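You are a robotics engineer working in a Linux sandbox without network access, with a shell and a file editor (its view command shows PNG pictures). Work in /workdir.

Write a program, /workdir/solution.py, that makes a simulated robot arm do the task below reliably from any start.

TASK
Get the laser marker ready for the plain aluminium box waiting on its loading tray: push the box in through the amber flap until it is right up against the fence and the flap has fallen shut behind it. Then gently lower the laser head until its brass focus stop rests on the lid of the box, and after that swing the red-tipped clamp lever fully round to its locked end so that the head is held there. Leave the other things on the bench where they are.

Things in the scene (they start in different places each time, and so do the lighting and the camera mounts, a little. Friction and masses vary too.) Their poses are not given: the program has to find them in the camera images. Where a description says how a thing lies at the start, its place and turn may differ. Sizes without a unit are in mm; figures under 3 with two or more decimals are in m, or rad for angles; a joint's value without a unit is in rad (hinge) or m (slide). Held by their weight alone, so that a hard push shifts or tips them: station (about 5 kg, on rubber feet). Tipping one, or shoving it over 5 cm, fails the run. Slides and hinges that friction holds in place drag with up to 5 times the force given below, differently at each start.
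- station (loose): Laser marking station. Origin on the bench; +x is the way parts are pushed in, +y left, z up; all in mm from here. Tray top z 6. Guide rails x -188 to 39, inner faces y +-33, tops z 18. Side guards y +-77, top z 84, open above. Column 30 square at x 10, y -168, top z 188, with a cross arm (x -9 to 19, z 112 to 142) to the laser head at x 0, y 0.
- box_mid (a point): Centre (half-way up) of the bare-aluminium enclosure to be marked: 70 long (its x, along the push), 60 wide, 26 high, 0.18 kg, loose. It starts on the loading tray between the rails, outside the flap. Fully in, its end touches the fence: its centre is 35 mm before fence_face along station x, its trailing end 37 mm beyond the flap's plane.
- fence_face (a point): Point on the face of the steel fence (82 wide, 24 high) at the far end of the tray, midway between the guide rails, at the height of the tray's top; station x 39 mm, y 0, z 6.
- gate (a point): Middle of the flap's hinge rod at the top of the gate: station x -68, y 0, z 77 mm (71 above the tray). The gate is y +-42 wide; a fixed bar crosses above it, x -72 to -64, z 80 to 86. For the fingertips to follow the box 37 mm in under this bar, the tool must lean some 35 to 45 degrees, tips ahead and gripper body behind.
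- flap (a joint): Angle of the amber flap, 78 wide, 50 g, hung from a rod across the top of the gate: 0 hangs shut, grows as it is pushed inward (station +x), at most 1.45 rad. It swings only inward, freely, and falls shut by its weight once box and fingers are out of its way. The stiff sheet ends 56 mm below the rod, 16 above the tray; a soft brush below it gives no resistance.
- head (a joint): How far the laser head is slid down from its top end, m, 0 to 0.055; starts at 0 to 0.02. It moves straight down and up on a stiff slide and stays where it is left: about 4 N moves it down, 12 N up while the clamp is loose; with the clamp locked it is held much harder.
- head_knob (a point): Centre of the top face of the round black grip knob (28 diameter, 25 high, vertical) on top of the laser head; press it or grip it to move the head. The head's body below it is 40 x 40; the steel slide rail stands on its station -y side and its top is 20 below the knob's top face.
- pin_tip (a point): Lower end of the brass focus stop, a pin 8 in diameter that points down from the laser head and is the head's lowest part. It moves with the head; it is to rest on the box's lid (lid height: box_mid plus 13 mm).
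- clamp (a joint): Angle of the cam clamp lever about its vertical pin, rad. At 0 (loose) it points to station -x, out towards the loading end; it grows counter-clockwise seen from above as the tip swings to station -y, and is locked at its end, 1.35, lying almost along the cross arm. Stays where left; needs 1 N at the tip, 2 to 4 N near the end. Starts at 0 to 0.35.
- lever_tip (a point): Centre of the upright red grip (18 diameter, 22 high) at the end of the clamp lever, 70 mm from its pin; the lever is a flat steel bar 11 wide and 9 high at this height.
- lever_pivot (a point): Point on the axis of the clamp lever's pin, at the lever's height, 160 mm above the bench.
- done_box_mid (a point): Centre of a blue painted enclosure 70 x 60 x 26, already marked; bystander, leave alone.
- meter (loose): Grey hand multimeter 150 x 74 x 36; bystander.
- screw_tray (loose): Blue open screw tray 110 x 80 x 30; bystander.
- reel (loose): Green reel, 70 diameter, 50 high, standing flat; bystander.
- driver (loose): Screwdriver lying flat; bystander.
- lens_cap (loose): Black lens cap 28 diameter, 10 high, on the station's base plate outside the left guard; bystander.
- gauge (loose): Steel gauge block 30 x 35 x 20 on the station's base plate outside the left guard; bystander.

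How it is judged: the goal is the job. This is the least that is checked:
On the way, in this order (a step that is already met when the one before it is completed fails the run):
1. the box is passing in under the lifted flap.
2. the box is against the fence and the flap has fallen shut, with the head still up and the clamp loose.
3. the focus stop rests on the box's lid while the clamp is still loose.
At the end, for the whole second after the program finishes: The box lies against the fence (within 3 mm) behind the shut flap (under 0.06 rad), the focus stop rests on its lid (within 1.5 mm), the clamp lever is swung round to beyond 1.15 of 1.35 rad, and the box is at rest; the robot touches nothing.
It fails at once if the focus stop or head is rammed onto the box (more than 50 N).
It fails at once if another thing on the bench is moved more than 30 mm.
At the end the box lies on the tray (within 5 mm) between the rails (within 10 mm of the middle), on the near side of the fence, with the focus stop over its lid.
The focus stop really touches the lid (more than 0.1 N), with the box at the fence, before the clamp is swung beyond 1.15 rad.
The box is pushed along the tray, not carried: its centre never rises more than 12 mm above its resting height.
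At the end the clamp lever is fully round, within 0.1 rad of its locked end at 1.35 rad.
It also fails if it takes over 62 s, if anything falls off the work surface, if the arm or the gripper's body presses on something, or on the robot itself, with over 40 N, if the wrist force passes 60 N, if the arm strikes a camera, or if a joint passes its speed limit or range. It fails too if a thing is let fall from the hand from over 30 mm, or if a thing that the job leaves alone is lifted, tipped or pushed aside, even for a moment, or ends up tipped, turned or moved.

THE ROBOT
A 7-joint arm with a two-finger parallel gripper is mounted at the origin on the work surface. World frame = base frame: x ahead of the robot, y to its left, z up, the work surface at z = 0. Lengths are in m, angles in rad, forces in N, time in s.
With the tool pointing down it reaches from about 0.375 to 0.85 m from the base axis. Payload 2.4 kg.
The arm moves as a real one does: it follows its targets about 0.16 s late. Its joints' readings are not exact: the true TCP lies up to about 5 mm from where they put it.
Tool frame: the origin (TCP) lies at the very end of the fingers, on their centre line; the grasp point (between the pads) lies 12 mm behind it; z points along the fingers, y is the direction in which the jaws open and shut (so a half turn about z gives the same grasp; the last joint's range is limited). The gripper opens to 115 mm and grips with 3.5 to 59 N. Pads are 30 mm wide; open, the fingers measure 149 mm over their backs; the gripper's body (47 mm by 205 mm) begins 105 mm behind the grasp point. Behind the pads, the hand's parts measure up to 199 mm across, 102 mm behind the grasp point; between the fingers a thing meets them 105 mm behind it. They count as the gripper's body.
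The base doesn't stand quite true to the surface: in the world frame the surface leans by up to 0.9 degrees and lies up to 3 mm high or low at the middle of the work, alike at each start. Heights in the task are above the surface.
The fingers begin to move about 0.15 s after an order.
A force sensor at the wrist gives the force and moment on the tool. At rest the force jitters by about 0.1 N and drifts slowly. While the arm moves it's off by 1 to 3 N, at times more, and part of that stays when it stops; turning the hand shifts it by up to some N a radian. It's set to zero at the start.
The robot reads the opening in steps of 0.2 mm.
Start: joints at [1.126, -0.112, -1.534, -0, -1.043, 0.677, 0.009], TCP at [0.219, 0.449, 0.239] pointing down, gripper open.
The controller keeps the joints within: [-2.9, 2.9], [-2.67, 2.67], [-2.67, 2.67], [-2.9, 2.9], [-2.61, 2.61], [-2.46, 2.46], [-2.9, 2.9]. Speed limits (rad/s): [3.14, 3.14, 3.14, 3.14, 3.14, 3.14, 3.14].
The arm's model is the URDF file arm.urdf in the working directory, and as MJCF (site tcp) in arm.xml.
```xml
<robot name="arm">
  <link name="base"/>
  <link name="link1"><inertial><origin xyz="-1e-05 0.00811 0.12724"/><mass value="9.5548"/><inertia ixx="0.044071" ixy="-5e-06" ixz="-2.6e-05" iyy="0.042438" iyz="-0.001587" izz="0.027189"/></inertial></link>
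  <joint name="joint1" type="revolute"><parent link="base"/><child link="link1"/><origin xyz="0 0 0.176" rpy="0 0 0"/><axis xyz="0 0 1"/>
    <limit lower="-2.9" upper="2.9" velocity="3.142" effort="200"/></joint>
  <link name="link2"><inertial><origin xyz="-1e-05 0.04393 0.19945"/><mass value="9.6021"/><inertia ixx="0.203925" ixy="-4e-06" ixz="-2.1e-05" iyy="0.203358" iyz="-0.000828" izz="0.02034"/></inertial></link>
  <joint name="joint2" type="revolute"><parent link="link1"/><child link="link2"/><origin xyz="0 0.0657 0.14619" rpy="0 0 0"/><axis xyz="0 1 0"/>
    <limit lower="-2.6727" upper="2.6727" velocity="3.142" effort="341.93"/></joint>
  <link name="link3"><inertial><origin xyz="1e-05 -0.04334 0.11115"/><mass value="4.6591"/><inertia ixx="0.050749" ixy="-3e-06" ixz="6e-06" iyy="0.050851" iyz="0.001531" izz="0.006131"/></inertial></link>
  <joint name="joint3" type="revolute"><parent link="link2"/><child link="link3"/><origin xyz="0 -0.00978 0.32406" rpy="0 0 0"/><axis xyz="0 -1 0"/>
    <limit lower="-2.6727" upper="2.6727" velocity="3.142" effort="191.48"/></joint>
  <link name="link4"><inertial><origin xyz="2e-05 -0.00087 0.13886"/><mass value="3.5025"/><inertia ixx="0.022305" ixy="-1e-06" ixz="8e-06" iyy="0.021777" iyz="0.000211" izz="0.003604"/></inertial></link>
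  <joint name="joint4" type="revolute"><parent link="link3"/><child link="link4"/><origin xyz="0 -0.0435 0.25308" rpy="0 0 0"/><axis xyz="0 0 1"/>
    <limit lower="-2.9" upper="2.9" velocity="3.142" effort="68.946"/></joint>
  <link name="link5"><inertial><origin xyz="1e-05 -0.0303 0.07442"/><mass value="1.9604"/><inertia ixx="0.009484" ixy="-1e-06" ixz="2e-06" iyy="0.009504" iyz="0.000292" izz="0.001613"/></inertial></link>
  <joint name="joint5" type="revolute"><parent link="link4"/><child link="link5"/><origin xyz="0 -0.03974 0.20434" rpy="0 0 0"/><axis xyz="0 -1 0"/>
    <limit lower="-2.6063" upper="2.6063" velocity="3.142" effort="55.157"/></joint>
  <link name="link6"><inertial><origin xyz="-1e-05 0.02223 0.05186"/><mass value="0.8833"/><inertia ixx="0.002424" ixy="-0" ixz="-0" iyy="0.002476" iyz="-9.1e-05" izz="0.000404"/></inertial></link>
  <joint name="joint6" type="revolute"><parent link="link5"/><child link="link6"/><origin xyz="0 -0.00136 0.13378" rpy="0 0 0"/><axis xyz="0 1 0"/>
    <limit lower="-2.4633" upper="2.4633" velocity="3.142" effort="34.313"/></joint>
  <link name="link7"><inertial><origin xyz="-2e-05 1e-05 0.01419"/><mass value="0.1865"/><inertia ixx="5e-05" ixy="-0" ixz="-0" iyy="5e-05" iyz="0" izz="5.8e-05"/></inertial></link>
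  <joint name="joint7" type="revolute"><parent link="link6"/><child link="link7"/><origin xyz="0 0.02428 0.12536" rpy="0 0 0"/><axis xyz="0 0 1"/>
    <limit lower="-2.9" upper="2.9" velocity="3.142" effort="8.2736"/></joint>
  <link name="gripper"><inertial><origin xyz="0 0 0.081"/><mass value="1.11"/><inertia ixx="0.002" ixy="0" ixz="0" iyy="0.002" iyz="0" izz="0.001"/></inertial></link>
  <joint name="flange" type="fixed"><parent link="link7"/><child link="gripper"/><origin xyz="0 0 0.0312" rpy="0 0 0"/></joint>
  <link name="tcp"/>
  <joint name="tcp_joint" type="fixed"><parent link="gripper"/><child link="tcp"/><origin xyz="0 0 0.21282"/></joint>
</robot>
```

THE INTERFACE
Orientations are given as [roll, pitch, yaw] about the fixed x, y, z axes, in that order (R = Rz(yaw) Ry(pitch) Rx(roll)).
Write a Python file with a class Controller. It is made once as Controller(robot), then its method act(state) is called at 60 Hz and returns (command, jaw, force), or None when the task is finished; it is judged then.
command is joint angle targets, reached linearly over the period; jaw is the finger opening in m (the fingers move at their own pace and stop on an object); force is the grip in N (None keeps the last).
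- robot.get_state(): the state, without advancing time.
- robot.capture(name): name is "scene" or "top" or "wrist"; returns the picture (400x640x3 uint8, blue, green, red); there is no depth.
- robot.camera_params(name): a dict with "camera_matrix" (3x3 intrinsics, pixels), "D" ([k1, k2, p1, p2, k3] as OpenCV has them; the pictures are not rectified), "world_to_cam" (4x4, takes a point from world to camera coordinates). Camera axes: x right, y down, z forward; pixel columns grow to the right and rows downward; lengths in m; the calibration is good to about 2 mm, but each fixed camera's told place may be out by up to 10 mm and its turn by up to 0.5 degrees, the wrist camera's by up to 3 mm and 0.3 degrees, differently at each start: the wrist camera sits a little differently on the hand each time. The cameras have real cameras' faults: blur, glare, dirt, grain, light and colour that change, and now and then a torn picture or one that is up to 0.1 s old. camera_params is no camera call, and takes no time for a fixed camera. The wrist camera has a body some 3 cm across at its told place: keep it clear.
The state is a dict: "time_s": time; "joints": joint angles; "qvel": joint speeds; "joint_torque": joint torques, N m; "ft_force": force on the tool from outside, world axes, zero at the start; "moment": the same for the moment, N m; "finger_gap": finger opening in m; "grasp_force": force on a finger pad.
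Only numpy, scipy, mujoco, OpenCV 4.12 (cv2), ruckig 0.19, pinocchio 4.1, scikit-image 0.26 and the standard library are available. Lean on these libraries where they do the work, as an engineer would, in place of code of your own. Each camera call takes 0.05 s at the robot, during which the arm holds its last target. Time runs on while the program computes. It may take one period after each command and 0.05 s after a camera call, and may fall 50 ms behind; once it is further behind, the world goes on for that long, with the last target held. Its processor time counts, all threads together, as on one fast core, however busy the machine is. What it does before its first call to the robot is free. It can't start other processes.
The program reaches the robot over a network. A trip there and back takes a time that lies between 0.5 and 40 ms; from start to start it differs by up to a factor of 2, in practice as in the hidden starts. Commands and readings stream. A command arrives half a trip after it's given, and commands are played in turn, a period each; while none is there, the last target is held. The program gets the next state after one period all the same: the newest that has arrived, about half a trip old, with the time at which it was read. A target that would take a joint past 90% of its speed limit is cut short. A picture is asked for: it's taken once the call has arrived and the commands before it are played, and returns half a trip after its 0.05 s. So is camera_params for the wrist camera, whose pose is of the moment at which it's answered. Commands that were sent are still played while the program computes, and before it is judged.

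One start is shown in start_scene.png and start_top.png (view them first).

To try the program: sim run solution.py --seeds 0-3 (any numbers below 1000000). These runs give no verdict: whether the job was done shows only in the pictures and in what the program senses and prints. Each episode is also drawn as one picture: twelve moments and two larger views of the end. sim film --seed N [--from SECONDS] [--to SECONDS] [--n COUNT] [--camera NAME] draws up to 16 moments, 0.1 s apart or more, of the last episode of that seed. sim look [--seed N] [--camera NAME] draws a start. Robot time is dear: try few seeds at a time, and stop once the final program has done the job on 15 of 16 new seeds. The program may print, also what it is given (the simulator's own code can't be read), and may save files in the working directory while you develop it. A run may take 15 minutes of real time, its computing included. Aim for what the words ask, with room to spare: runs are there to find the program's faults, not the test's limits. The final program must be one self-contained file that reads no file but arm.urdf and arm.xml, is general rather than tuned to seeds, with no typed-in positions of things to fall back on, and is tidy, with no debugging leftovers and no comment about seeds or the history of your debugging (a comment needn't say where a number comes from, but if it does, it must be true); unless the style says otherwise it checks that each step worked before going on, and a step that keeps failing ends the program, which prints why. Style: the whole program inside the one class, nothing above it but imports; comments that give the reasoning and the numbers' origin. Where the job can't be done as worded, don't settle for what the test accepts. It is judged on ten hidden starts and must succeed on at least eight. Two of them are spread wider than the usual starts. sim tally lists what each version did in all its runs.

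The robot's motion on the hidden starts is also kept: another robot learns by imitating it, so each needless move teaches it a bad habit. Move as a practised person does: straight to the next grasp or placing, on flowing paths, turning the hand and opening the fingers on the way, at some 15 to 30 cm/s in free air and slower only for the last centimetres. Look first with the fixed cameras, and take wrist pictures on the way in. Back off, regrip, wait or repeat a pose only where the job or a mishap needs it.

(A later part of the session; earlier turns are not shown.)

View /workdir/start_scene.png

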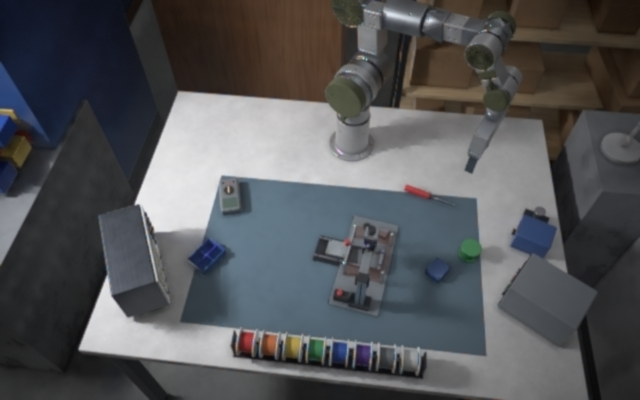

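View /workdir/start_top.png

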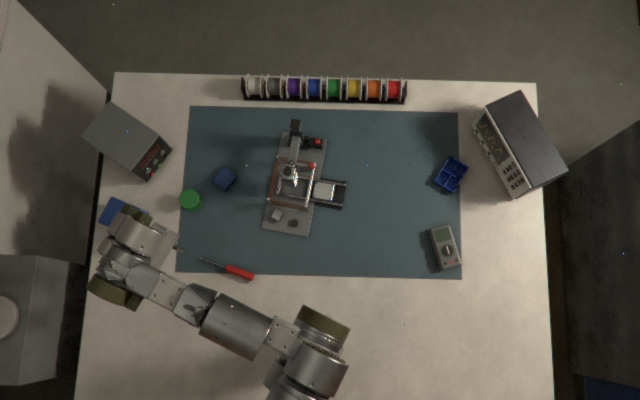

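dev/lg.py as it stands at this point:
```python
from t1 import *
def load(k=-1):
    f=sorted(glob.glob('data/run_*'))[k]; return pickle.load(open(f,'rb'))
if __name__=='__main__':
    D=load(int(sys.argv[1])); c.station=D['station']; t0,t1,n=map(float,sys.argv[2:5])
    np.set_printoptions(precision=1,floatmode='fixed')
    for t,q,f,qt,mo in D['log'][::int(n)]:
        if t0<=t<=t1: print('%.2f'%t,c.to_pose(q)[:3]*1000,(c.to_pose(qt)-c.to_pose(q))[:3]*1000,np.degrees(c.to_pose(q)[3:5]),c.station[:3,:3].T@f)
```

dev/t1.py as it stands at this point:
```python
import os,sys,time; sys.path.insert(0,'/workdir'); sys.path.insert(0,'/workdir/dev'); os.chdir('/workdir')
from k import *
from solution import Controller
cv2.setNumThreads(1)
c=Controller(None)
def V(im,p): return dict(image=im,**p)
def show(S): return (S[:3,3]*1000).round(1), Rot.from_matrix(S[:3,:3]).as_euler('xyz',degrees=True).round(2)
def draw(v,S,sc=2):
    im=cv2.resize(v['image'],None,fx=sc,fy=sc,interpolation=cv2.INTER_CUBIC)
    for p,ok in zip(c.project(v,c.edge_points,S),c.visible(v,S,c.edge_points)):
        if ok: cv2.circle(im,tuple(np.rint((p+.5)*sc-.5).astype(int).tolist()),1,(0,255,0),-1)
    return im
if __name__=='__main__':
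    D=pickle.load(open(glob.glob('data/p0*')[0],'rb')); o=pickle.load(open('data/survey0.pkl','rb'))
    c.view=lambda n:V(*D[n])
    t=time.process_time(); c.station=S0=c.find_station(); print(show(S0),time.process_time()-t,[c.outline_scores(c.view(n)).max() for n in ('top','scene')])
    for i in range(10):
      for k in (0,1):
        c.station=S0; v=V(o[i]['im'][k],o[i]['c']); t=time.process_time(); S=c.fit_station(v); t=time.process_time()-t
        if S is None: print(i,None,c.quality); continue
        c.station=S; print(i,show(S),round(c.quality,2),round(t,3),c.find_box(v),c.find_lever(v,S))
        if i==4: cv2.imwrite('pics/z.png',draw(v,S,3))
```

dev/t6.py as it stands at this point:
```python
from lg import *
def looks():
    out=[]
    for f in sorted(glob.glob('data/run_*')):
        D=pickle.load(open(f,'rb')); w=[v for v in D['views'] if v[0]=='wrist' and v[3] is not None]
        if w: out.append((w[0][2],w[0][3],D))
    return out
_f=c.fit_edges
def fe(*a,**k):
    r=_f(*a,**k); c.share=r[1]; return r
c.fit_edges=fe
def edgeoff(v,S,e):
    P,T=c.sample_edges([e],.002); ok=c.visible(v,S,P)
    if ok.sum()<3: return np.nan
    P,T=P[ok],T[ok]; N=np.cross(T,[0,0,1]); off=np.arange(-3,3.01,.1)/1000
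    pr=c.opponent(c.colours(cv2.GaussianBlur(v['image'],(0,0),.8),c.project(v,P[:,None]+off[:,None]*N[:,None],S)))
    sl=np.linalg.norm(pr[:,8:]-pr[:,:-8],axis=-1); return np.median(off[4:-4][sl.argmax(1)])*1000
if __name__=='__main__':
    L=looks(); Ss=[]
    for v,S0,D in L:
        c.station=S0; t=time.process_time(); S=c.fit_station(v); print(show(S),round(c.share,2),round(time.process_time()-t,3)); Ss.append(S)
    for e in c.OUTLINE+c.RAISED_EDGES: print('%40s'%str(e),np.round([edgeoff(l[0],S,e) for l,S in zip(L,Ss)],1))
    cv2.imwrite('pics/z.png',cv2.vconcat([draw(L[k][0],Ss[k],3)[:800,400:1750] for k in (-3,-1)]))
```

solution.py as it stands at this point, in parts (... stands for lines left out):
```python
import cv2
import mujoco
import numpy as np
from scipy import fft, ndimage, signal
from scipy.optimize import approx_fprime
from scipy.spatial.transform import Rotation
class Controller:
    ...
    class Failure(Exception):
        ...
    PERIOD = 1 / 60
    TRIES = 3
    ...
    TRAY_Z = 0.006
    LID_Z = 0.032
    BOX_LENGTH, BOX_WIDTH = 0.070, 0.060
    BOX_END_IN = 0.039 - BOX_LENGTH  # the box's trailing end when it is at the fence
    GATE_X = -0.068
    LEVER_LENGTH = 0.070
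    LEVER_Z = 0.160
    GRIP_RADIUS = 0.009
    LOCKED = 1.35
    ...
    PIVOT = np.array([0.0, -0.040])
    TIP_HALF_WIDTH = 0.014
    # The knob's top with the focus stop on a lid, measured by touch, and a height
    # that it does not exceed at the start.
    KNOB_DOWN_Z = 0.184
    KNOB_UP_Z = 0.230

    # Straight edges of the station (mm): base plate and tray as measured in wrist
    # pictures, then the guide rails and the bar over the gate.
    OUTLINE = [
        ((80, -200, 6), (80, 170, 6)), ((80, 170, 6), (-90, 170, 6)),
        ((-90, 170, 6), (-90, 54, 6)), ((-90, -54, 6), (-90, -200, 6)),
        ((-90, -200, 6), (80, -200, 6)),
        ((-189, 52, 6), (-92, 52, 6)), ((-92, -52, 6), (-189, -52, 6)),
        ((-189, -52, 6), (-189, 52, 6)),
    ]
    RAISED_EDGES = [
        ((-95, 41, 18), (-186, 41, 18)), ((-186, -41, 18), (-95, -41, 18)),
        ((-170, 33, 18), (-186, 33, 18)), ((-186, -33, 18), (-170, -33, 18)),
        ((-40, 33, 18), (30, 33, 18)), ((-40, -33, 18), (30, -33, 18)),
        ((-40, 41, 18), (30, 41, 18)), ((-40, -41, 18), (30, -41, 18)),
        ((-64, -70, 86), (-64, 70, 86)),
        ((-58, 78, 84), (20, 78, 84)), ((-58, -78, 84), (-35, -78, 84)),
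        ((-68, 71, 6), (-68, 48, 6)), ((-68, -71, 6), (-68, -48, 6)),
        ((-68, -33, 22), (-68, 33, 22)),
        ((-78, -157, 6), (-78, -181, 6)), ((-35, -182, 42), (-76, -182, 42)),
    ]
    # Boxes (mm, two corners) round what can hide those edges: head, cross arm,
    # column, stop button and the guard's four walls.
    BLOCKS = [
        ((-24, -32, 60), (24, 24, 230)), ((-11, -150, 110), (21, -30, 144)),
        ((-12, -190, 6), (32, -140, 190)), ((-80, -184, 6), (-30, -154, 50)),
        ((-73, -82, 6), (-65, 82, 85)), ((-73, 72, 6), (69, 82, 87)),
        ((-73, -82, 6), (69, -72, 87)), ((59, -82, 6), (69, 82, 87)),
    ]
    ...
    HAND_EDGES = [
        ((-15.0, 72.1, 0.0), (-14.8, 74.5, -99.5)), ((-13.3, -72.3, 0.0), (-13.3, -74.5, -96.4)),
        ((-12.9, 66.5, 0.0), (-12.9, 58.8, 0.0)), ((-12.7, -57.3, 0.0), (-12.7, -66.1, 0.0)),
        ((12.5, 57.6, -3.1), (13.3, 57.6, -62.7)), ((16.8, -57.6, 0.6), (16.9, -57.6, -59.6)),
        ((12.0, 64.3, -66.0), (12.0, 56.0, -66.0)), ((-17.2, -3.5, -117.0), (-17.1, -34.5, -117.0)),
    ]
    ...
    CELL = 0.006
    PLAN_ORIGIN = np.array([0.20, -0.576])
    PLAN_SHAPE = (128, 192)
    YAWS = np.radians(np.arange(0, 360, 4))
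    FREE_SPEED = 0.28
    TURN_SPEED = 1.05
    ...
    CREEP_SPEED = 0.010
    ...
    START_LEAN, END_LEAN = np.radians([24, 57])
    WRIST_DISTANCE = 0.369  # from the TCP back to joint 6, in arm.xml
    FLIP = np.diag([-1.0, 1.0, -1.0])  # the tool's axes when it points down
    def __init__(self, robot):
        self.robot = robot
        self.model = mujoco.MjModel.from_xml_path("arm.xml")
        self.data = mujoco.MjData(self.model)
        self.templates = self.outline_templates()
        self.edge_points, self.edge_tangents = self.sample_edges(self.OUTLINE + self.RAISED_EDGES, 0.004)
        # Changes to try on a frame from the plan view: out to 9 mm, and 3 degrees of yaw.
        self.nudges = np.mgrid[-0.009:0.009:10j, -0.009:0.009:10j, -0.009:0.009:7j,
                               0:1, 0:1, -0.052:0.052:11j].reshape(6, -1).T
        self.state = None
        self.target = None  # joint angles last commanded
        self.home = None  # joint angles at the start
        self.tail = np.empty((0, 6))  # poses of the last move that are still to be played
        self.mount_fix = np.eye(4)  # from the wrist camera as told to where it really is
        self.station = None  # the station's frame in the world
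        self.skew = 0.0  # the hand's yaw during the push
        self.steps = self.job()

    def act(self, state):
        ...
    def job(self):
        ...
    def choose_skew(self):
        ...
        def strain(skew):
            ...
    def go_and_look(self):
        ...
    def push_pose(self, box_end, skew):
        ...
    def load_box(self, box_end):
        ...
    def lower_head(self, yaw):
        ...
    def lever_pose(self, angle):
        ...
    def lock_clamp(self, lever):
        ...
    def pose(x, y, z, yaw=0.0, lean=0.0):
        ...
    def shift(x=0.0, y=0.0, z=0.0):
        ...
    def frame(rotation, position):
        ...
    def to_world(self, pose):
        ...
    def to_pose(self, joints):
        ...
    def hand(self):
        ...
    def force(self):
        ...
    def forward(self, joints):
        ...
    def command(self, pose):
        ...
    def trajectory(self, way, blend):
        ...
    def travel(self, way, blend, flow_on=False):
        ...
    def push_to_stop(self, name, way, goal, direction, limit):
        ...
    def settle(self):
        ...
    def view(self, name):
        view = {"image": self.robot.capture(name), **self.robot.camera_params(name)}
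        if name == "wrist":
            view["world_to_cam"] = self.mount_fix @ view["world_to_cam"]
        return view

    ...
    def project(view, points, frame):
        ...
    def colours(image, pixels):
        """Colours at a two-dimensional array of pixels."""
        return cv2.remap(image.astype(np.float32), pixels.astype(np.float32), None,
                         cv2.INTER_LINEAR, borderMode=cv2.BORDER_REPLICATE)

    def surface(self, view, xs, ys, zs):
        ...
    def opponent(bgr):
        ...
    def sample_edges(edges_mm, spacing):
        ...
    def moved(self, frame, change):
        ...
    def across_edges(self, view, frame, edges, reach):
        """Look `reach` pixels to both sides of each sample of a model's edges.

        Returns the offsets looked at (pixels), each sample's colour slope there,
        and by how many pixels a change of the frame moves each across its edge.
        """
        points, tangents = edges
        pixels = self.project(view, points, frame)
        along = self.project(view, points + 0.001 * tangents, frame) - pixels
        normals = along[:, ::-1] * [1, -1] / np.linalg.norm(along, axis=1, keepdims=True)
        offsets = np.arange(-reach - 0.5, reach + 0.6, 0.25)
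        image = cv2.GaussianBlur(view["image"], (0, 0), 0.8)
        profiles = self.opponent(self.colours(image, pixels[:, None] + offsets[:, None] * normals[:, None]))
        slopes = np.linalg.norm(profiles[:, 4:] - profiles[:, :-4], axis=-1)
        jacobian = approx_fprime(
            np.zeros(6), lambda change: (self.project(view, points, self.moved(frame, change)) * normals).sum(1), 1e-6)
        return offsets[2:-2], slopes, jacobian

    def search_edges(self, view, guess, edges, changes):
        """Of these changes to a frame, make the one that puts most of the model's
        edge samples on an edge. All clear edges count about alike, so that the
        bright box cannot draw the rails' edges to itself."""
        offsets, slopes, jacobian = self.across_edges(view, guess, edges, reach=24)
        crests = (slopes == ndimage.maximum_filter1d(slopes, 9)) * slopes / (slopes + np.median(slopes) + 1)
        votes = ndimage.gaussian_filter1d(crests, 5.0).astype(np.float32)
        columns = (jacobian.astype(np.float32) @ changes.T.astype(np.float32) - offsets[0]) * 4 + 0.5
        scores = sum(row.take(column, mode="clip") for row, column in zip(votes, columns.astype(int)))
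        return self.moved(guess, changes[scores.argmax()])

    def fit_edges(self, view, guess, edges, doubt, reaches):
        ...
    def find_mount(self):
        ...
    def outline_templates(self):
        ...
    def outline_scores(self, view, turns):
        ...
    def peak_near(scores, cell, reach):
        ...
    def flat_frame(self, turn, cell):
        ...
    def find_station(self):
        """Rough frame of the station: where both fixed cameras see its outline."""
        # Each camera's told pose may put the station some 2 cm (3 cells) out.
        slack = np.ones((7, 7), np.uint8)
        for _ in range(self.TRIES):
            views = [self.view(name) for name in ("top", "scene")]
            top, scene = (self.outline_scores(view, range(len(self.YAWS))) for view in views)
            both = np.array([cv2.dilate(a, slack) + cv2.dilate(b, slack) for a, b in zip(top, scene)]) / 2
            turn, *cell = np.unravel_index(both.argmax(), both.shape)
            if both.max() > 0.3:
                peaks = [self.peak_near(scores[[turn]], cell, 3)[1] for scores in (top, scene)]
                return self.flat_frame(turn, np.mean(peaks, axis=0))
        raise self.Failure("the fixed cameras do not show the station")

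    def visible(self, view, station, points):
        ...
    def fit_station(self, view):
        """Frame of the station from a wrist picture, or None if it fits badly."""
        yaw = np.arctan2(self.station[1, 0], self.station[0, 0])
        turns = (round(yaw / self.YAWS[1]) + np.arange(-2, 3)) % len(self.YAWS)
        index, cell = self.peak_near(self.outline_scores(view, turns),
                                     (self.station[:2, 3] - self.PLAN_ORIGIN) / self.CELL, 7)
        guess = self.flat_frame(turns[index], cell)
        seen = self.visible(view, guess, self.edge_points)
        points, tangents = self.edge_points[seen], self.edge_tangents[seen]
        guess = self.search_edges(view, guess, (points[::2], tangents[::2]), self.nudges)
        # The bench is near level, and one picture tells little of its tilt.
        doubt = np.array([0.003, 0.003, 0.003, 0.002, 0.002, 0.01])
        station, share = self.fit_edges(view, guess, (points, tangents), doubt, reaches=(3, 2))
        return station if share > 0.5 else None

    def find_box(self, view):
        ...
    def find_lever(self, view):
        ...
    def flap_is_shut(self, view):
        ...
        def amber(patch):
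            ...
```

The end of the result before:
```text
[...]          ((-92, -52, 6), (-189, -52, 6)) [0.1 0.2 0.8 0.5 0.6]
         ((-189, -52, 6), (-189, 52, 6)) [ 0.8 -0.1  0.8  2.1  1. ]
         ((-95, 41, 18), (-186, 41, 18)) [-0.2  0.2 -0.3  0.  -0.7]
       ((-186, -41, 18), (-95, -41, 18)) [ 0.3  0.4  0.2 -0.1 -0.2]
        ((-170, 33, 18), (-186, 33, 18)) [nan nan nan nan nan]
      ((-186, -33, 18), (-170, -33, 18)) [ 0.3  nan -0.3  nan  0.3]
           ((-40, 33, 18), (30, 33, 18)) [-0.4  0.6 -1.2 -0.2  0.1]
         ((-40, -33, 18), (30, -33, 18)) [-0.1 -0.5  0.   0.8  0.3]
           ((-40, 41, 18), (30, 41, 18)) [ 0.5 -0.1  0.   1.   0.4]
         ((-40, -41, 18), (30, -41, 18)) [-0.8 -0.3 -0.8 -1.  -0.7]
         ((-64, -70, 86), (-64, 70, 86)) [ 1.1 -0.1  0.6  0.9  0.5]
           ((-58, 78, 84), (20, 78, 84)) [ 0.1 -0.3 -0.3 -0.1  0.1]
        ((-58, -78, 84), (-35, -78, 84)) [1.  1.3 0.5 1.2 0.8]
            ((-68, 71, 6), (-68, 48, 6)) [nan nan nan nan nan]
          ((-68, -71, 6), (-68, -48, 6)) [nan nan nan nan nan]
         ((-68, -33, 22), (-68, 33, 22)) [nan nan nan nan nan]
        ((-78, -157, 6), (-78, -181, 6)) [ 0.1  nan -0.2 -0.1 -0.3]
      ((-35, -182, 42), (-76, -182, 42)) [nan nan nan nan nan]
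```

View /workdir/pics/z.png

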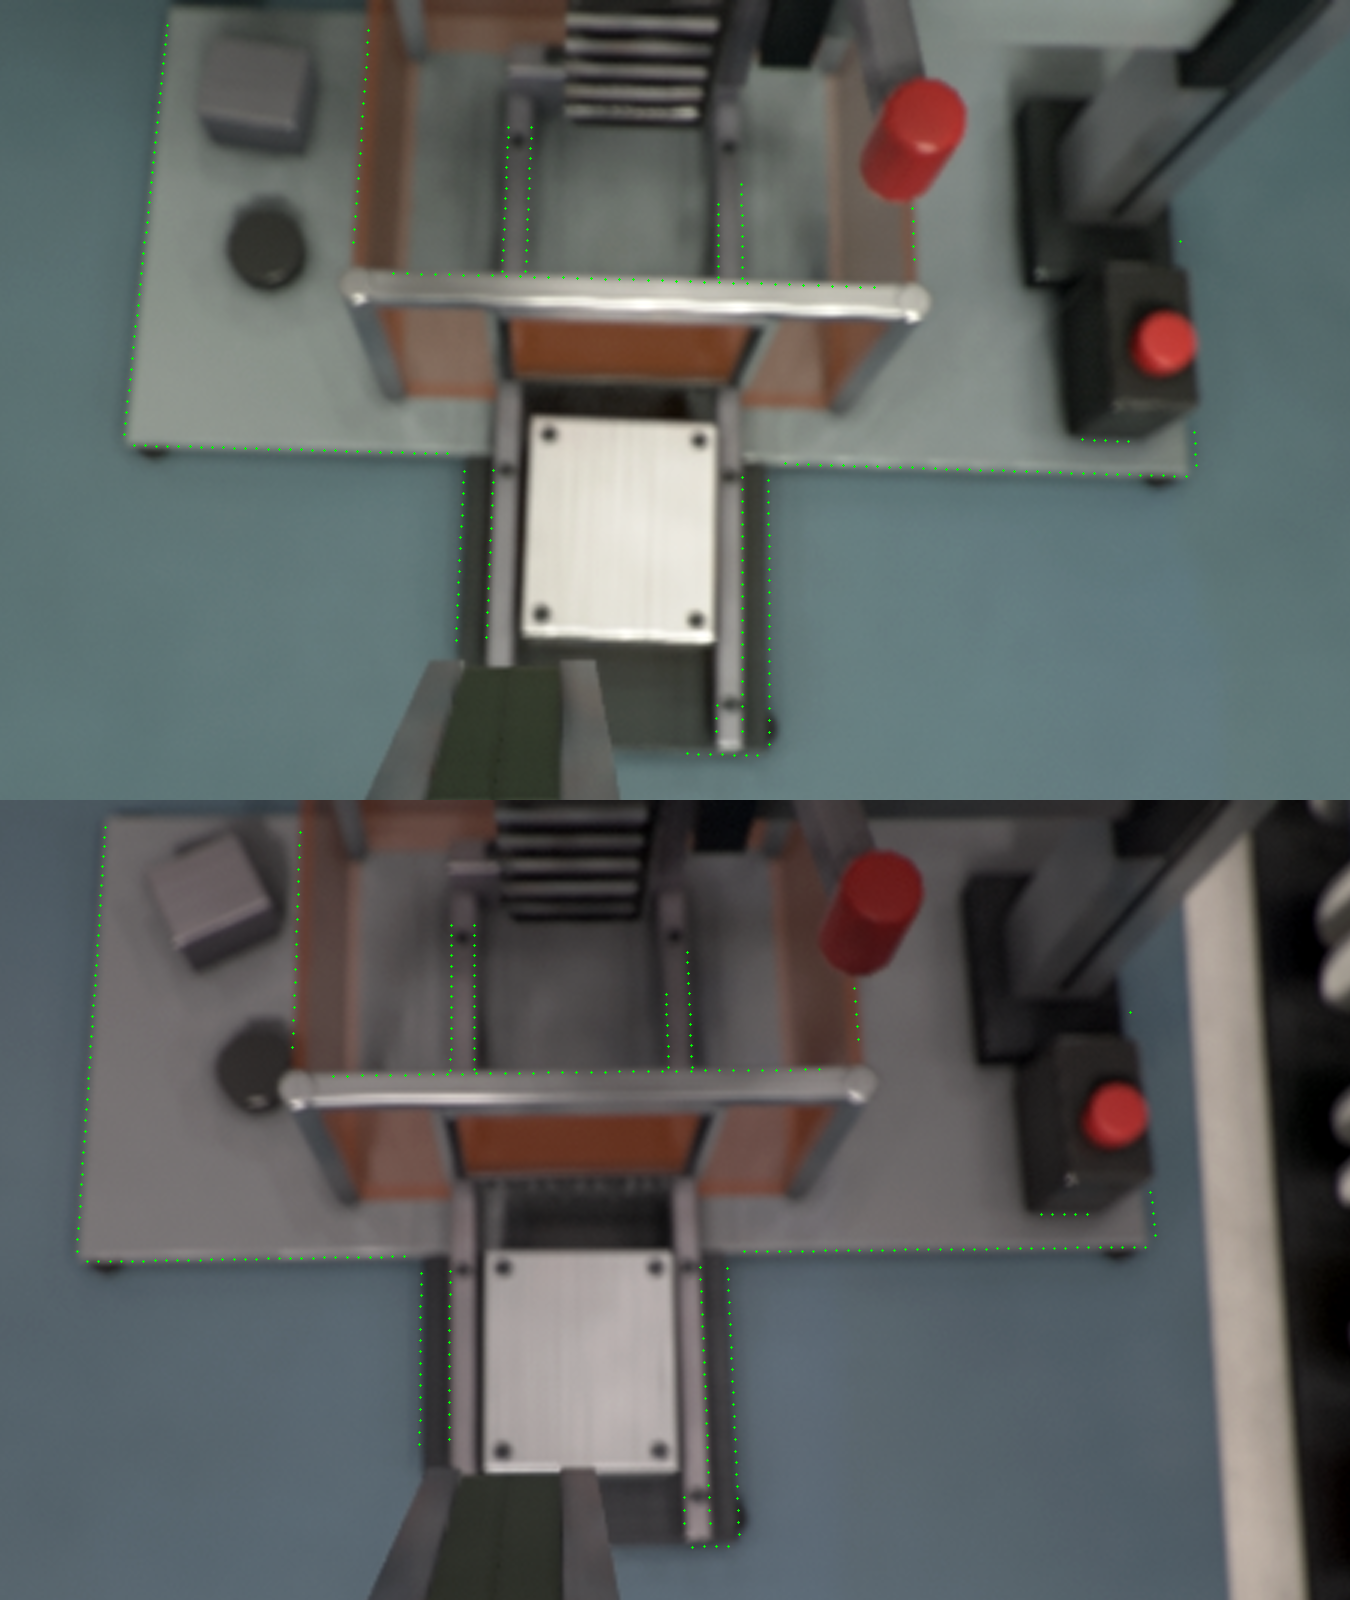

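```bash
cd /workdir; python - <<'E'
s=open('solution.py').read()
a=s.index('    # Straight edges of the station'); b=s.index('    # Boxes (mm')
s=s[:a]+'''    # Straight edges of the station (mm), measured in wrist pictures. The outline
    # is base plate and tray; the details are the guide rails outside and inside
    # the gate, the bar over the gate, the side guards and the stop button's foot.
    OUTLINE = [
        ((80, -198, 6), (80, 170, 6)), ((80, 170, 6), (-90, 170, 6)),
        ((-90, 170, 6), (-90, 54, 6)), ((-90, -54, 6), (-90, -198, 6)),
        ((-90, -198, 6), (80, -198, 6)),
        ((-188, 51.5, 6), (-92, 51.5, 6)), ((-92, -51.5, 6), (-188, -51.5, 6)),
        ((-188, -51.5, 6), (-188, 51.5, 6)),
    ]
    DETAILS = [
        ((-186, 41, 18), (-95, 41, 18)), ((-186, -41, 18), (-95, -41, 18)),
        ((-40, 33, 18), (30, 33, 18)), ((-40, -33, 18), (30, -33, 18)),
        ((-40, 41, 18), (30, 41, 18)), ((-40, -41, 18), (30, -41, 18)),
        ((-64, -70, 86), (-64, 70, 86)),
        ((-58, 78.5, 84), (20, 78.5, 84)), ((-58, -78.5, 84), (-35, -78.5, 84)),
        ((-78, -157, 6), (-78, -181, 6)),
    ]
'''+s[b:]
s=s.replace("RAISED_EDGES","DETAILS")
open('solution.py','w').write(s)
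E
sed -i s/RAISED_EDGES/DETAILS/ dev/t6.py; python dev/t6.py
cat > dev/t7.py <<'E'
from t6 import *
rng=np.random.default_rng(0); yy,xx=np.mgrid[:400,:640]
def degrade(im):
    im=im.astype(np.float32)*rng.uniform(.5,1.5)*rng.uniform(.85,1.15,3)
    im=cv2.GaussianBlur(im,(0,0),rng.uniform(.3,1.8))
    for _ in range(2):
        g=np.exp(-((xx-rng.uniform(150,550))**2+(yy-rng.uniform(0,250))**2)/2/rng.uniform(20,90)**2)[...,None]
        if rng.random()<.5: im=im+g*rng.uniform(0,200)
        else: a=g*rng.uniform(0,.85); im=im*(1-a)+a*90
    return np.clip(im+cv2.GaussianBlur(rng.normal(0,rng.uniform(1,14),im.shape),(0,0),.6),0,255).astype(np.uint8)
for v,S0,D in looks()[int(sys.argv[1]):]:
    c.station=S0; S=c.fit_station(v); c.station=S; b,l=c.find_box(v),c.find_lever(v); R=[]; no=0
    for k in range(25):
        c.station=c.moved(S,np.r_[rng.uniform(-.025,.025,2),0,0,0,rng.uniform(-.09,.09)]); w={**v,'image':degrade(v['image'])}; F=c.fit_station(w)
        if F is None: no+=1; continue
        c.station=F; b2,l2=c.find_box(w),c.find_lever(w)
        R.append(np.r_[np.linalg.solve(S,F)[:3,3]*1000,(b2-b)*1000 if b2 else 99,(l2-l)*70 if l2 is not None else 99,c.share])
    R=np.array(R); print(no,np.abs(R[:,:5]).max(0).round(1),(R[:,3:5]==99).sum(0),R[:,5].min().round(2),np.median(R[:,5]).round(2))
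E
python dev/t7.py 0
mkdir -p data/t data/s; for s in $(seq 0 39); do for c in top scene; do f=$(sim look --seed $s --camera $c | awk '{print $2}'); mv $f data/${c:0:1}/$s.png; done; done
cat > dev/t8.py <<'E'
from lg import *
P0=pickle.load(open(glob.glob('data/p0*')[0],'rb')); out=[]
for i in range(40):
    r=[]
    for n in ('top','scene'):
        s=c.outline_scores(V(cv2.imread(f'data/{n[0]}/{i}.png'),P0[n][1]),range(90)); t,*cell=np.unravel_index(s.argmax(),s.shape); b=s.max()
        for d in range(-4,5): s[(t+d)%90,max(cell[0]-8,0):cell[0]+9,max(cell[1]-8,0):cell[1]+9]=0
        r.append('%s %3d %.2f next %.2f'%((c.PLAN_ORIGIN+c.CELL*np.array(cell)).round(2),t*4,b,s.max()))
    print(i,*r)
E
python dev/t8.py
```

```text
(array([535.3,  90.4,   0.6]), array([ 0.04,  0.06, 71.85])) 0.83 0.414
(array([498.3, 186.9,   1.8]), array([  0.02,  -0.02, 106.48])) 0.91 0.207
(array([546.3, -42.1,   1.3]), array([ 0.01,  0.04, 74.12])) 0.88 0.179
(array([588. , -35.9,  -0.2]), array([ 0.02,  0.05, 74.41])) 0.9 0.19
(array([608.7, -24.7,   0. ]), array([ 0.06,  0.03, 92.72])) 0.9 0.192
           ((80, -198, 6), (80, 170, 6)) [nan nan nan 0.1 nan]
           ((80, 170, 6), (-90, 170, 6)) [-0.1  0.1 -0.2  0.   0. ]
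           ((-90, 170, 6), (-90, 54, 6)) [ 0.4 -0.4  0.3  0.3  0.5]
         ((-90, -54, 6), (-90, -198, 6)) [ 0.6 -0.2  0.2  0.3  0.4]
         ((-90, -198, 6), (80, -198, 6)) [-0.8 -0.2 -0.8 -0.3 -1.1]
       ((-188, 51.5, 6), (-92, 51.5, 6)) [-1.6  0.1 -0.1  0.   0. ]
     ((-92, -51.5, 6), (-188, -51.5, 6)) [-0.1  0.1  0.2  0.2  0. ]
     ((-188, -51.5, 6), (-188, 51.5, 6)) [ 0.1 -0.9 -0.3  1.1  0.7]
         ((-186, 41, 18), (-95, 41, 18)) [ 0.  -0.3  0.2 -0.2  0.7]
       ((-186, -41, 18), (-95, -41, 18)) [ 0.1  0.2  0.2 -0.2 -0.2]
           ((-40, 33, 18), (30, 33, 18)) [-0.5  0.4 -1.1 -0.2 -0.5]
         ((-40, -33, 18), (30, -33, 18)) [-0.5 -0.7 -0.1  0.7  0. ]
           ((-40, 41, 18), (30, 41, 18)) [ 0.3 -0.4  0.   0.9  0.2]
         ((-40, -41, 18), (30, -41, 18)) [-1.  -0.6 -0.8 -1.1 -0.8]
         ((-64, -70, 86), (-64, 70, 86)) [ 1.1 -0.1  0.7  0.8  0.6]
       ((-58, 78.5, 84), (20, 78.5, 84)) [0.4 0.1 0.1 0.2 0.5]
    ((-58, -78.5, 84), (-35, -78.5, 84)) [ 0.4  0.3 -0.1  0.5  0.2]
        ((-78, -157, 6), (-78, -181, 6)) [-0.1  nan -0.2 -0.2 -0.3]
1 [11.1  8.4  6.  99.  99. ] [1 2] 0.54 0.69
4 [10.9  0.3  1.8 11.   2.1] [0 0] 0.52 0.72
2 [8.4 8.2 1.7 9.  9.6] [0 0] 0.53 0.73
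5 [10.  13.1  1.9  9.  99. ] [0 2] 0.5 0.68
2 [0.6 0.3 1.  0.  2.8] [0 0] 0.54 0.69
0 [0.55 0.1 ]  72 0.73 next 0.51 [0.52 0.1 ]  72 0.71 next 0.45
1 [0.5  0.19] 108 0.75 next 0.52 [0.49 0.2 ] 108 0.61 next 0.47
2 [ 0.59 -0.02]  76 0.61 next 0.54 [ 0.57 -0.01]  76 0.74 next 0.52
3 [ 0.64 -0.06]  92 0.80 next 0.52 [0.58 0.  ]  96 0.73 next 0.50
4 [ 0.55 -0.07]  68 0.72 next 0.58 [ 0.55 -0.04]  76 0.72 next 0.53
5 [0.53 0.16]  84 0.78 next 0.53 [0.52 0.17]  80 0.54 next 0.41
6 [0.5  0.08]  84 0.67 next 0.54 [0.48 0.08]  88 0.68 next 0.49
7 [0.63 0.11]  72 0.71 next 0.48 [0.57 0.2 ]  80 0.55 next 0.40
8 [0.53 0.12] 100 0.71 next 0.49 [0.52 0.14] 104 0.73 next 0.54
9 [0.48 0.1 ] 100 0.57 next 0.49 [0.46 0.11] 100 0.69 next 0.49
10 [ 0.6  -0.02]  76 0.71 next 0.51 [ 0.54 -0.02]  76 0.70 next 0.49
11 [0.54 0.05]  68 0.65 next 0.51 [0.53 0.09]  72 0.74 next 0.53
12 [0.63 0.2 ]  76 0.78 next 0.54 [0.61 0.23]  76 0.77 next 0.58
13 [0.51 0.11]  80 0.65 next 0.49 [0.48 0.13]  84 0.73 next 0.52
14 [ 0.64 -0.04] 100 0.71 next 0.48 [ 0.58 -0.03] 104 0.51 next 0.39
15 [0.5  0.09]  68 0.72 next 0.50 [0.46 0.12]  72 0.57 next 0.43
16 [0.45 0.11]  80 0.68 next 0.47 [0.42 0.16]  88 0.60 next 0.41
17 [ 0.47 -0.08]  84 0.76 next 0.53 [ 0.46 -0.05]  88 0.72 next 0.51
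18 [0.56 0.09]  72 0.76 next 0.59 [0.52 0.14]  76 0.64 next 0.44
19 [ 0.55 -0.01]  72 0.75 next 0.55 [0.55 0.01]  72 0.74 next 0.55
20 [0.47 0.02]  92 0.69 next 0.54 [0.42 0.02]  96 0.56 next 0.43
21 [0.43 0.1 ]  80 0.75 next 0.54 [0.42 0.1 ]  76 0.51 next 0.36
22 [0.5  0.01]  92 0.68 next 0.45 [0.48 0.06]  96 0.78 next 0.55
23 [0.6  0.13]  72 0.72 next 0.57 [0.59 0.16]  72 0.72 next 0.50
24 [ 0.63 -0.01]  88 0.76 next 0.58 [0.61 0.04]  88 0.69 next 0.54
25 [0.54 0.04]  84 0.72 next 0.51 [0.52 0.06]  84 0.57 next 0.43
26 [0.51 0.05]  96 0.77 next 0.52 [0.48 0.1 ] 100 0.72 next 0.49
27 [0.55 0.05]  80 0.73 next 0.51 [0.54 0.1 ]  84 0.71 next 0.48
28 [ 0.59 -0.01]  68 0.72 next 0.51 [0.61 0.03]  72 0.74 next 0.52
29 [0.63 0.02]  80 0.70 next 0.51 [0.63 0.08]  80 0.68 next 0.51
30 [ 0.49 -0.06]  92 0.79 next 0.56 [ 0.51 -0.05]  96 0.68 next 0.50
31 [0.51 0.01]  92 0.70 next 0.51 [0.52 0.02]  92 0.75 next 0.55
32 [0.51 0.05]  84 0.69 next 0.48 [0.44 0.07]  88 0.66 next 0.48
33 [0.63 0.07]  80 0.75 next 0.54 [0.58 0.12]  80 0.75 next 0.54
34 [0.49 0.1 ]  96 0.72 next 0.54 [0.46 0.12]  96 0.59 next 0.41
35 [ 0.57 -0.08] 104 0.68 next 0.48 [ 0.55 -0.05] 108 0.76 next 0.54
36 [0.54 0.08]  84 0.73 next 0.51 [0.54 0.08]  88 0.76 next 0.51
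37 [ 0.5  -0.07]  96 0.73 next 0.54 [ 0.51 -0.04] 100 0.74 next 0.57
38 [ 0.63 -0.14]  92 0.71 next 0.50 [ 0.62 -0.08]  96 0.62 next 0.44
39 [0.47 0.1 ]  80 0.64 next 0.51 [0.46 0.11]  84 0.60 next 0.46
```

```bash
cd /workdir; cat > dev/t9.py <<'E'
import sys; sys.argv=['',99]
from t7 import *
_s=c.search_edges
def se(view,guess,*a):
    c.g0=guess; c.g1=_s(view,guess,*a); return c.g1
c.search_edges=se; ims=[]
for v,S0,D in looks():
    c.station=S0; S=c.fit_station(v)
    for k in range(25):
        c.station=c.moved(S,np.r_[rng.uniform(-.025,.025,2),0,0,0,rng.uniform(-.09,.09)]); w={**v,'image':degrade(v['image'])}; F=c.fit_station(w)
        if F is None or np.abs(F-S)[:3,3].max()>.003:
            f=lambda X:np.r_[show(np.linalg.solve(S,X))[0],show(np.linalg.solve(S,X))[1][2]]
            print(F is None,round(c.share,2),f(c.g0),f(c.g1)); ims.append(draw(w,c.g1,1)[:300])
cv2.imwrite('pics/z.png',cv2.vconcat([cv2.hconcat(ims[i:i+3]) for i in range(0,12,3)]))
E
python dev/t9.py
```

View /workdir/pics/z.png

```text
False 0.59 [-0.2  -0.8  -0.6   0.15] [-1.2   8.2   5.4  -0.45]
False 0.54 [-5.9  -2.7  -0.6   0.15] [-10.9    0.3   -0.6    0.15]
False 0.58 [-0.2  -0.8  -0.6   0.15] [-1.2   8.2   5.4  -0.45]
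False 0.55 [-0.2  -0.8  -0.6   0.15] [-9.2   0.2  -0.6   0.15]
True 0.44 [-0.2  -0.8  -0.6   0.15] [-9.2   0.2  -6.6  -2.24]
True 0.43 [-1.4  -1.4  -1.8   1.52] [ 7.4  7.8 -1.8  3.3]
False 0.57 [-1.4  -1.4  -1.8   1.52] [-10.4   -0.7    1.2   -0.27]
True 0.39 [-14.6   -3.8   -1.8    1.52] [-15.3  -12.8  -10.8    0.32]
True 0.44 [-14.6   -3.8   -1.8    1.52] [-23.4   -9.     7.2   -0.27]
True 0.42 [-1.4  -1.4  -1.8   1.52] [-10.3   -2.6    7.2   -0.87]
False 0.53 [ 0.6  -1.6  -1.3  -2.12] [-0.1   7.4   1.7  -0.33]
True 0.48 [ 0.6  -1.6  -1.3  -2.12] [ -4.3    1.6  -10.3    0.86]
False 0.55 [ 0.6  -1.6  -1.3  -2.12] [-8.4  -0.3  -1.3  -0.33]
True 0.43 [ 0.6  -1.6  -1.3  -2.12] [ 5.3  -8.8  -7.2  -3.31]
False 0.57 [ 0.6  -1.6  -1.3  -2.12] [-8.4  -0.3  -1.3  -0.33]
True 0.43 [-5.3  -3.6   0.2  -2.41] [-10.7  -12.4   -8.8   -1.81]
False 0.53 [-5.3  -3.6   0.2  -2.41] [-10.2   -0.4    3.2   -0.02]
False 0.5 [-5.3  -3.6   0.2  -2.41] [ -6.7  -12.5    0.2   -1.81]
False 0.58 [-5.3  -3.6   0.2  -2.41] [-8.1   1.5  -2.8   0.57]
True 0.48 [-5.3  -3.6   0.2  -2.41] [-8.1   1.5  -5.8   0.57]
True 0.49 [-5.3  -3.6   0.2  -2.41] [  1.3  -10.9    3.2   -1.81]
True 0.48 [-5.3  -3.6   0.2  -2.41] [-8.1   1.5  -2.8   0.57]
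True 0.43 [-5.3  -3.6   0.2  -2.41] [-4.    5.4   0.2  -1.81]
True 0.46 [ 0.7   0.7  -0.   -0.72] [ 5.9   9.6  -3.    0.48]
True 0.45 [-5.5  -5.1  -0.   -0.72] [-8.6  -8.   -3.   -0.12]
```

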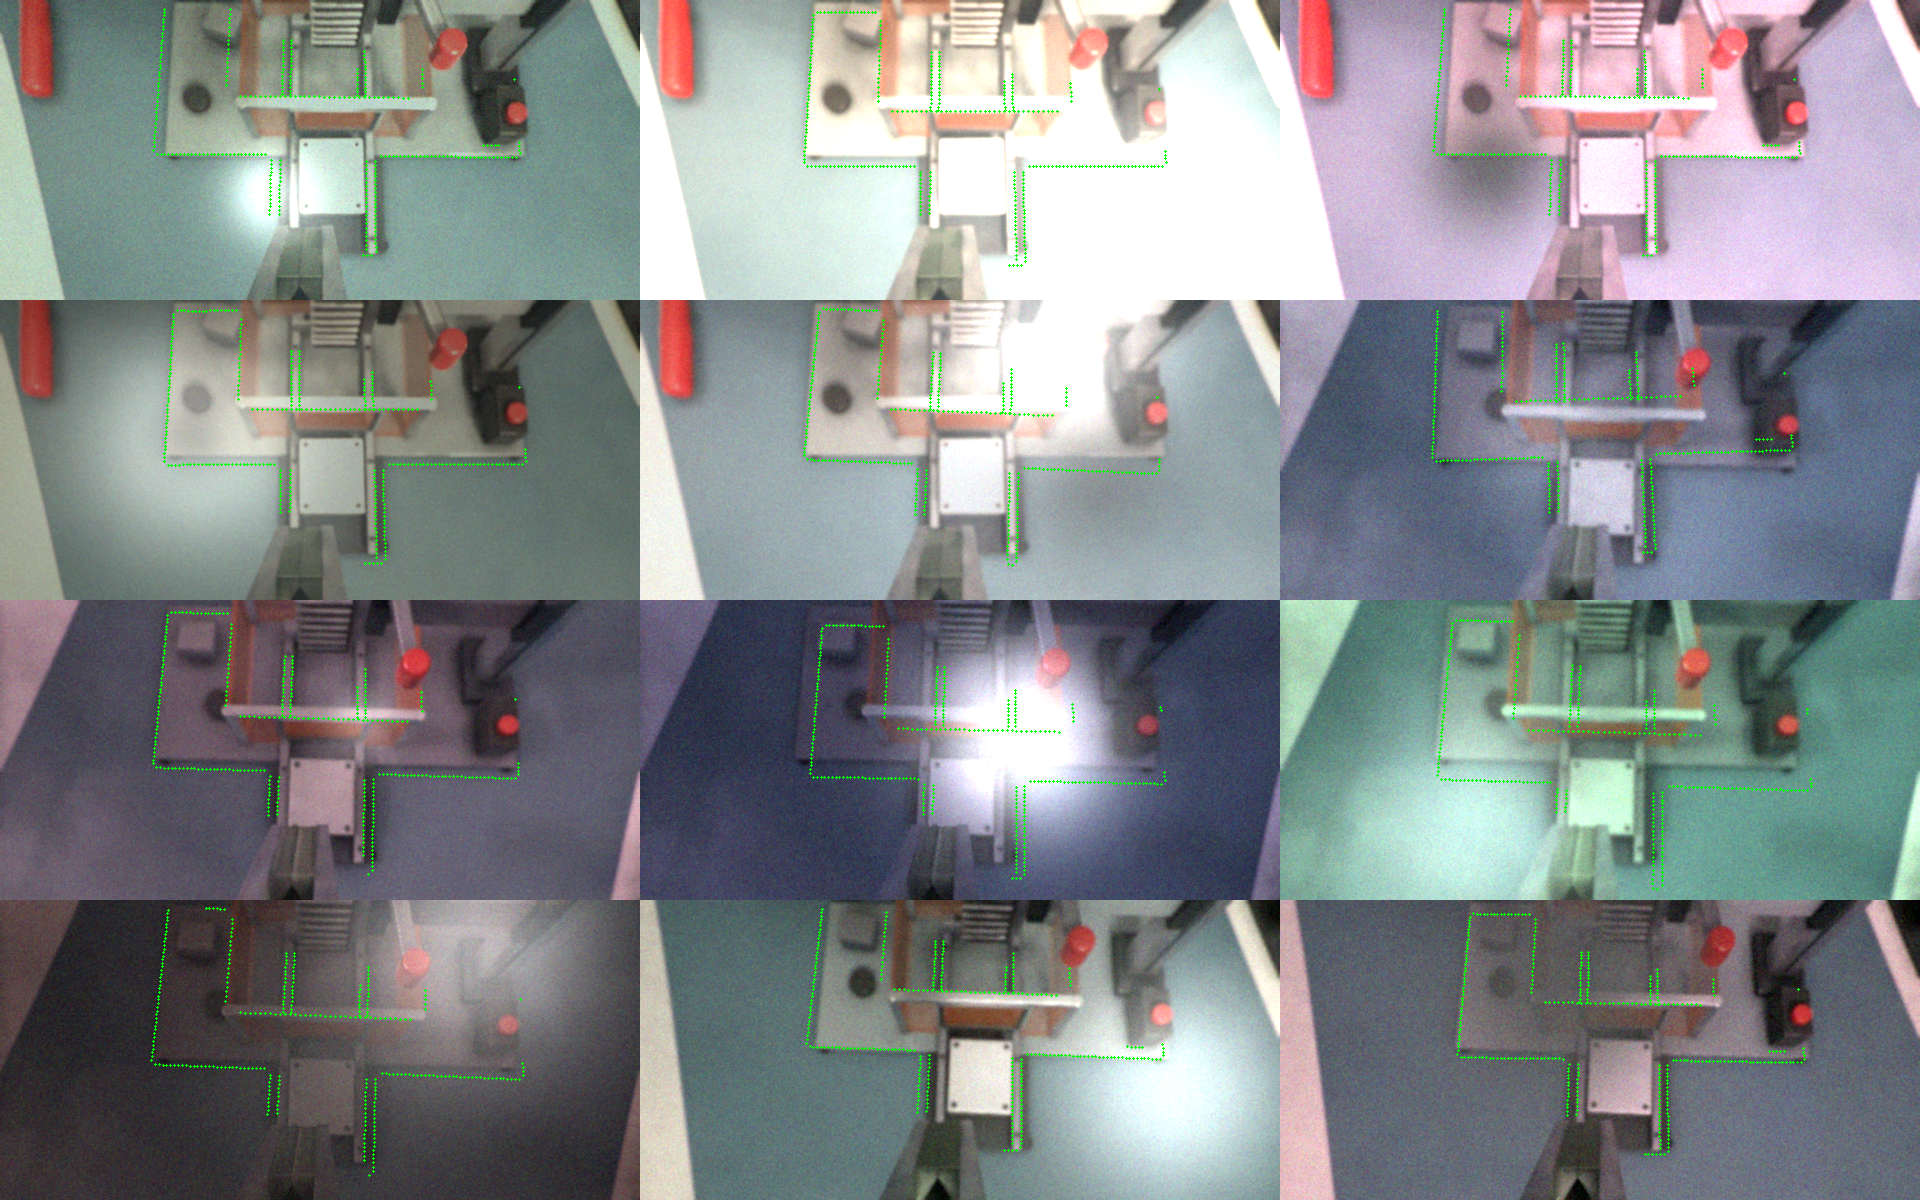

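```bash
cd /workdir; python - <<'E'
s=open('solution.py').read()
s=s.replace('''        normals = along[:, ::-1] * [1, -1] / np.linalg.norm(along, axis=1, keepdims=True)
''','''        along /= np.linalg.norm(along, axis=1, keepdims=True)
        normals = along[:, ::-1] * [1, -1]
''')
s=s.replace('''        profiles = self.opponent(self.colours(image, pixels[:, None] + offsets[:, None] * normals[:, None]))
''','''        lines = pixels[:, None] + offsets[:, None] * normals[:, None]
        # Averaging along the edge takes out grain.
        profiles = self.opponent(np.mean(
            [self.colours(image, lines + aside * along[:, None]) for aside in (-4, -2, 0, 2, 4)], axis=0))
''')
s=s.replace('''        crests = (slopes == ndimage.maximum_filter1d(slopes, 9)) * slopes / (slopes + np.median(slopes) + 1)
''','''        clarity = slopes ** 2 / (slopes ** 2 + (2 * np.median(slopes) + 1) ** 2)
        crests = clarity * (slopes == ndimage.maximum_filter1d(slopes, 9))
''')
s=s.replace('''        return cv2.remap(image.astype(np.float32), pixels.astype(np.float32), None,
                         cv2.INTER_LINEAR, borderMode=cv2.BORDER_REPLICATE)''','''        return cv2.remap(image, pixels.astype(np.float32), None, cv2.INTER_LINEAR, borderMode=cv2.BORDER_REPLICATE)''')
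s=s.replace('''{"image": self.robot.capture(name),''','''{"image": self.robot.capture(name).astype(np.float32),''')
s=s.replace("both.max() > 0.3","both.max() > 0.42").replace("share > 0.5 else","share > 0.6 else")
open('solution.py','w').write(s)
E
sed -i 's/def V(im,p): return dict(image=im,/def V(im,p): return dict(image=im.astype(np.float32),/; s/    im=cv2.resize(v\[.image.\],/    im=cv2.resize(v["image"].astype(np.uint8),/' dev/t1.py
sed -i 's/out.append((w\[0\]\[2\],/out.append(({**w[0][2],"image":w[0][2]["image"].astype(np.float32)},/' dev/t6.py; sed -i 's/0,255).astype(np.uint8)/0,255).round().astype(np.float32)/' dev/t7.py
python dev/t6.py | head -5; python dev/t7.py 0;  python dev/t9.py 2>&1 | head -20
python - <<'E'
import sys; sys.path.insert(0,'dev')
from t6 import *
import cProfile,pstats
v,S0,D=looks()[2]; c.station=S0; c.fit_station(v)
cProfile.run('for i in range(10): c.fit_station(v)','/tmp/p'); pstats.Stats('/tmp/p').sort_stats('tottime').print_stats(8)
E
```

```text
(array([535.3,  90.4,   0.5]), array([ 0.05,  0.06, 71.87])) 0.82 0.764
(array([498.2, 186.9,   1.8]), array([  0.03,  -0.03, 106.49])) 0.95 0.205
(array([546.3, -42.1,   1.2]), array([ 0.01,  0.05, 74.13])) 0.93 0.321
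(array([587.9, -35.8,  -0.4]), array([ 0.04,  0.05, 74.4 ])) 0.92 0.161
(array([608.8, -24.7,   0.1]), array([ 0.06,  0.02, 92.71])) 0.93 0.225
1 [ 2.3  0.3  1.  99.  99. ] [1 2] 0.6 0.78
2 [0.4 0.3 0.6 7.  1.5] [0 0] 0.64 0.81
0 [0.3 0.5 1.  1.  1.1] [0 0] 0.61 0.79
1 [0.5 0.4 1.8 1.  2.2] [0 0] 0.61 0.78
0 [0.8 0.4 0.8 1.  2.6] [0 0] 0.61 0.8
True 0.6 [-0.1  -0.8  -0.5   0.13] [-3.1   0.2  -0.5   0.13]
True 0.55 [-14.6   -3.8   -1.8    1.51] [-21.7   -1.     1.3   -0.28]
True 0.52 [-14.6   -3.8   -1.8    1.51] [-13.7   -0.8    4.2   -0.28]
True 0.52 [-5.4 -3.6  0.4 -2.4] [-0.3  -0.9   0.4  -0.02]
Traceback (most recent call last):
  File "/workdir/dev/t9.py", line 14, in <module>
    cv2.imwrite('pics/z.png',cv2.vconcat([cv2.hconcat(ims[i:i+3]) for i in range(0,12,3)]))
                             ~~~~~~~~~~~^^^^^^^^^^^^^^^^^^^^^^^^^^^^^^^^^^^^^^^^^^^^^^^^^^
cv2.error: OpenCV(4.12.0) /io/opencv/modules/core/src/matrix_operations.cpp:109: error: (-215:Assertion failed) src[i].dims <= 2 && src[i].cols == src[0].cols && src[i].type() == src[0].type() in function 'vconcat'

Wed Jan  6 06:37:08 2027    /tmp/p

         25823 function calls in 0.570 seconds

   Ordered by: internal time
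   List reduced from 209 to 8 due to restriction <8>

   ncalls  tottime  percall  cumtime  percall filename:lineno(function)
       40    0.121    0.003    0.121    0.003 {GaussianBlur}
      830    0.060    0.000    0.060    0.000 {method 'reduce' of 'numpy.ufunc' objects}
      160    0.051    0.000    0.051    0.000 {remap}
       10    0.048    0.005    0.236    0.024 /workdir/solution.py:460(search_edges)
       30    0.045    0.001    0.245    0.008 /workdir/solution.py:438(across_edges)
      290    0.038    0.000    0.052    0.000 /workdir/solution.py:396(project)
     1550    0.027    0.000    0.027    0.000 {method 'take' of 'numpy.ndarray' objects}
      530    0.025    0.000    0.025    0.000 {method 'astype' of 'numpy.ndarray' objects}
```

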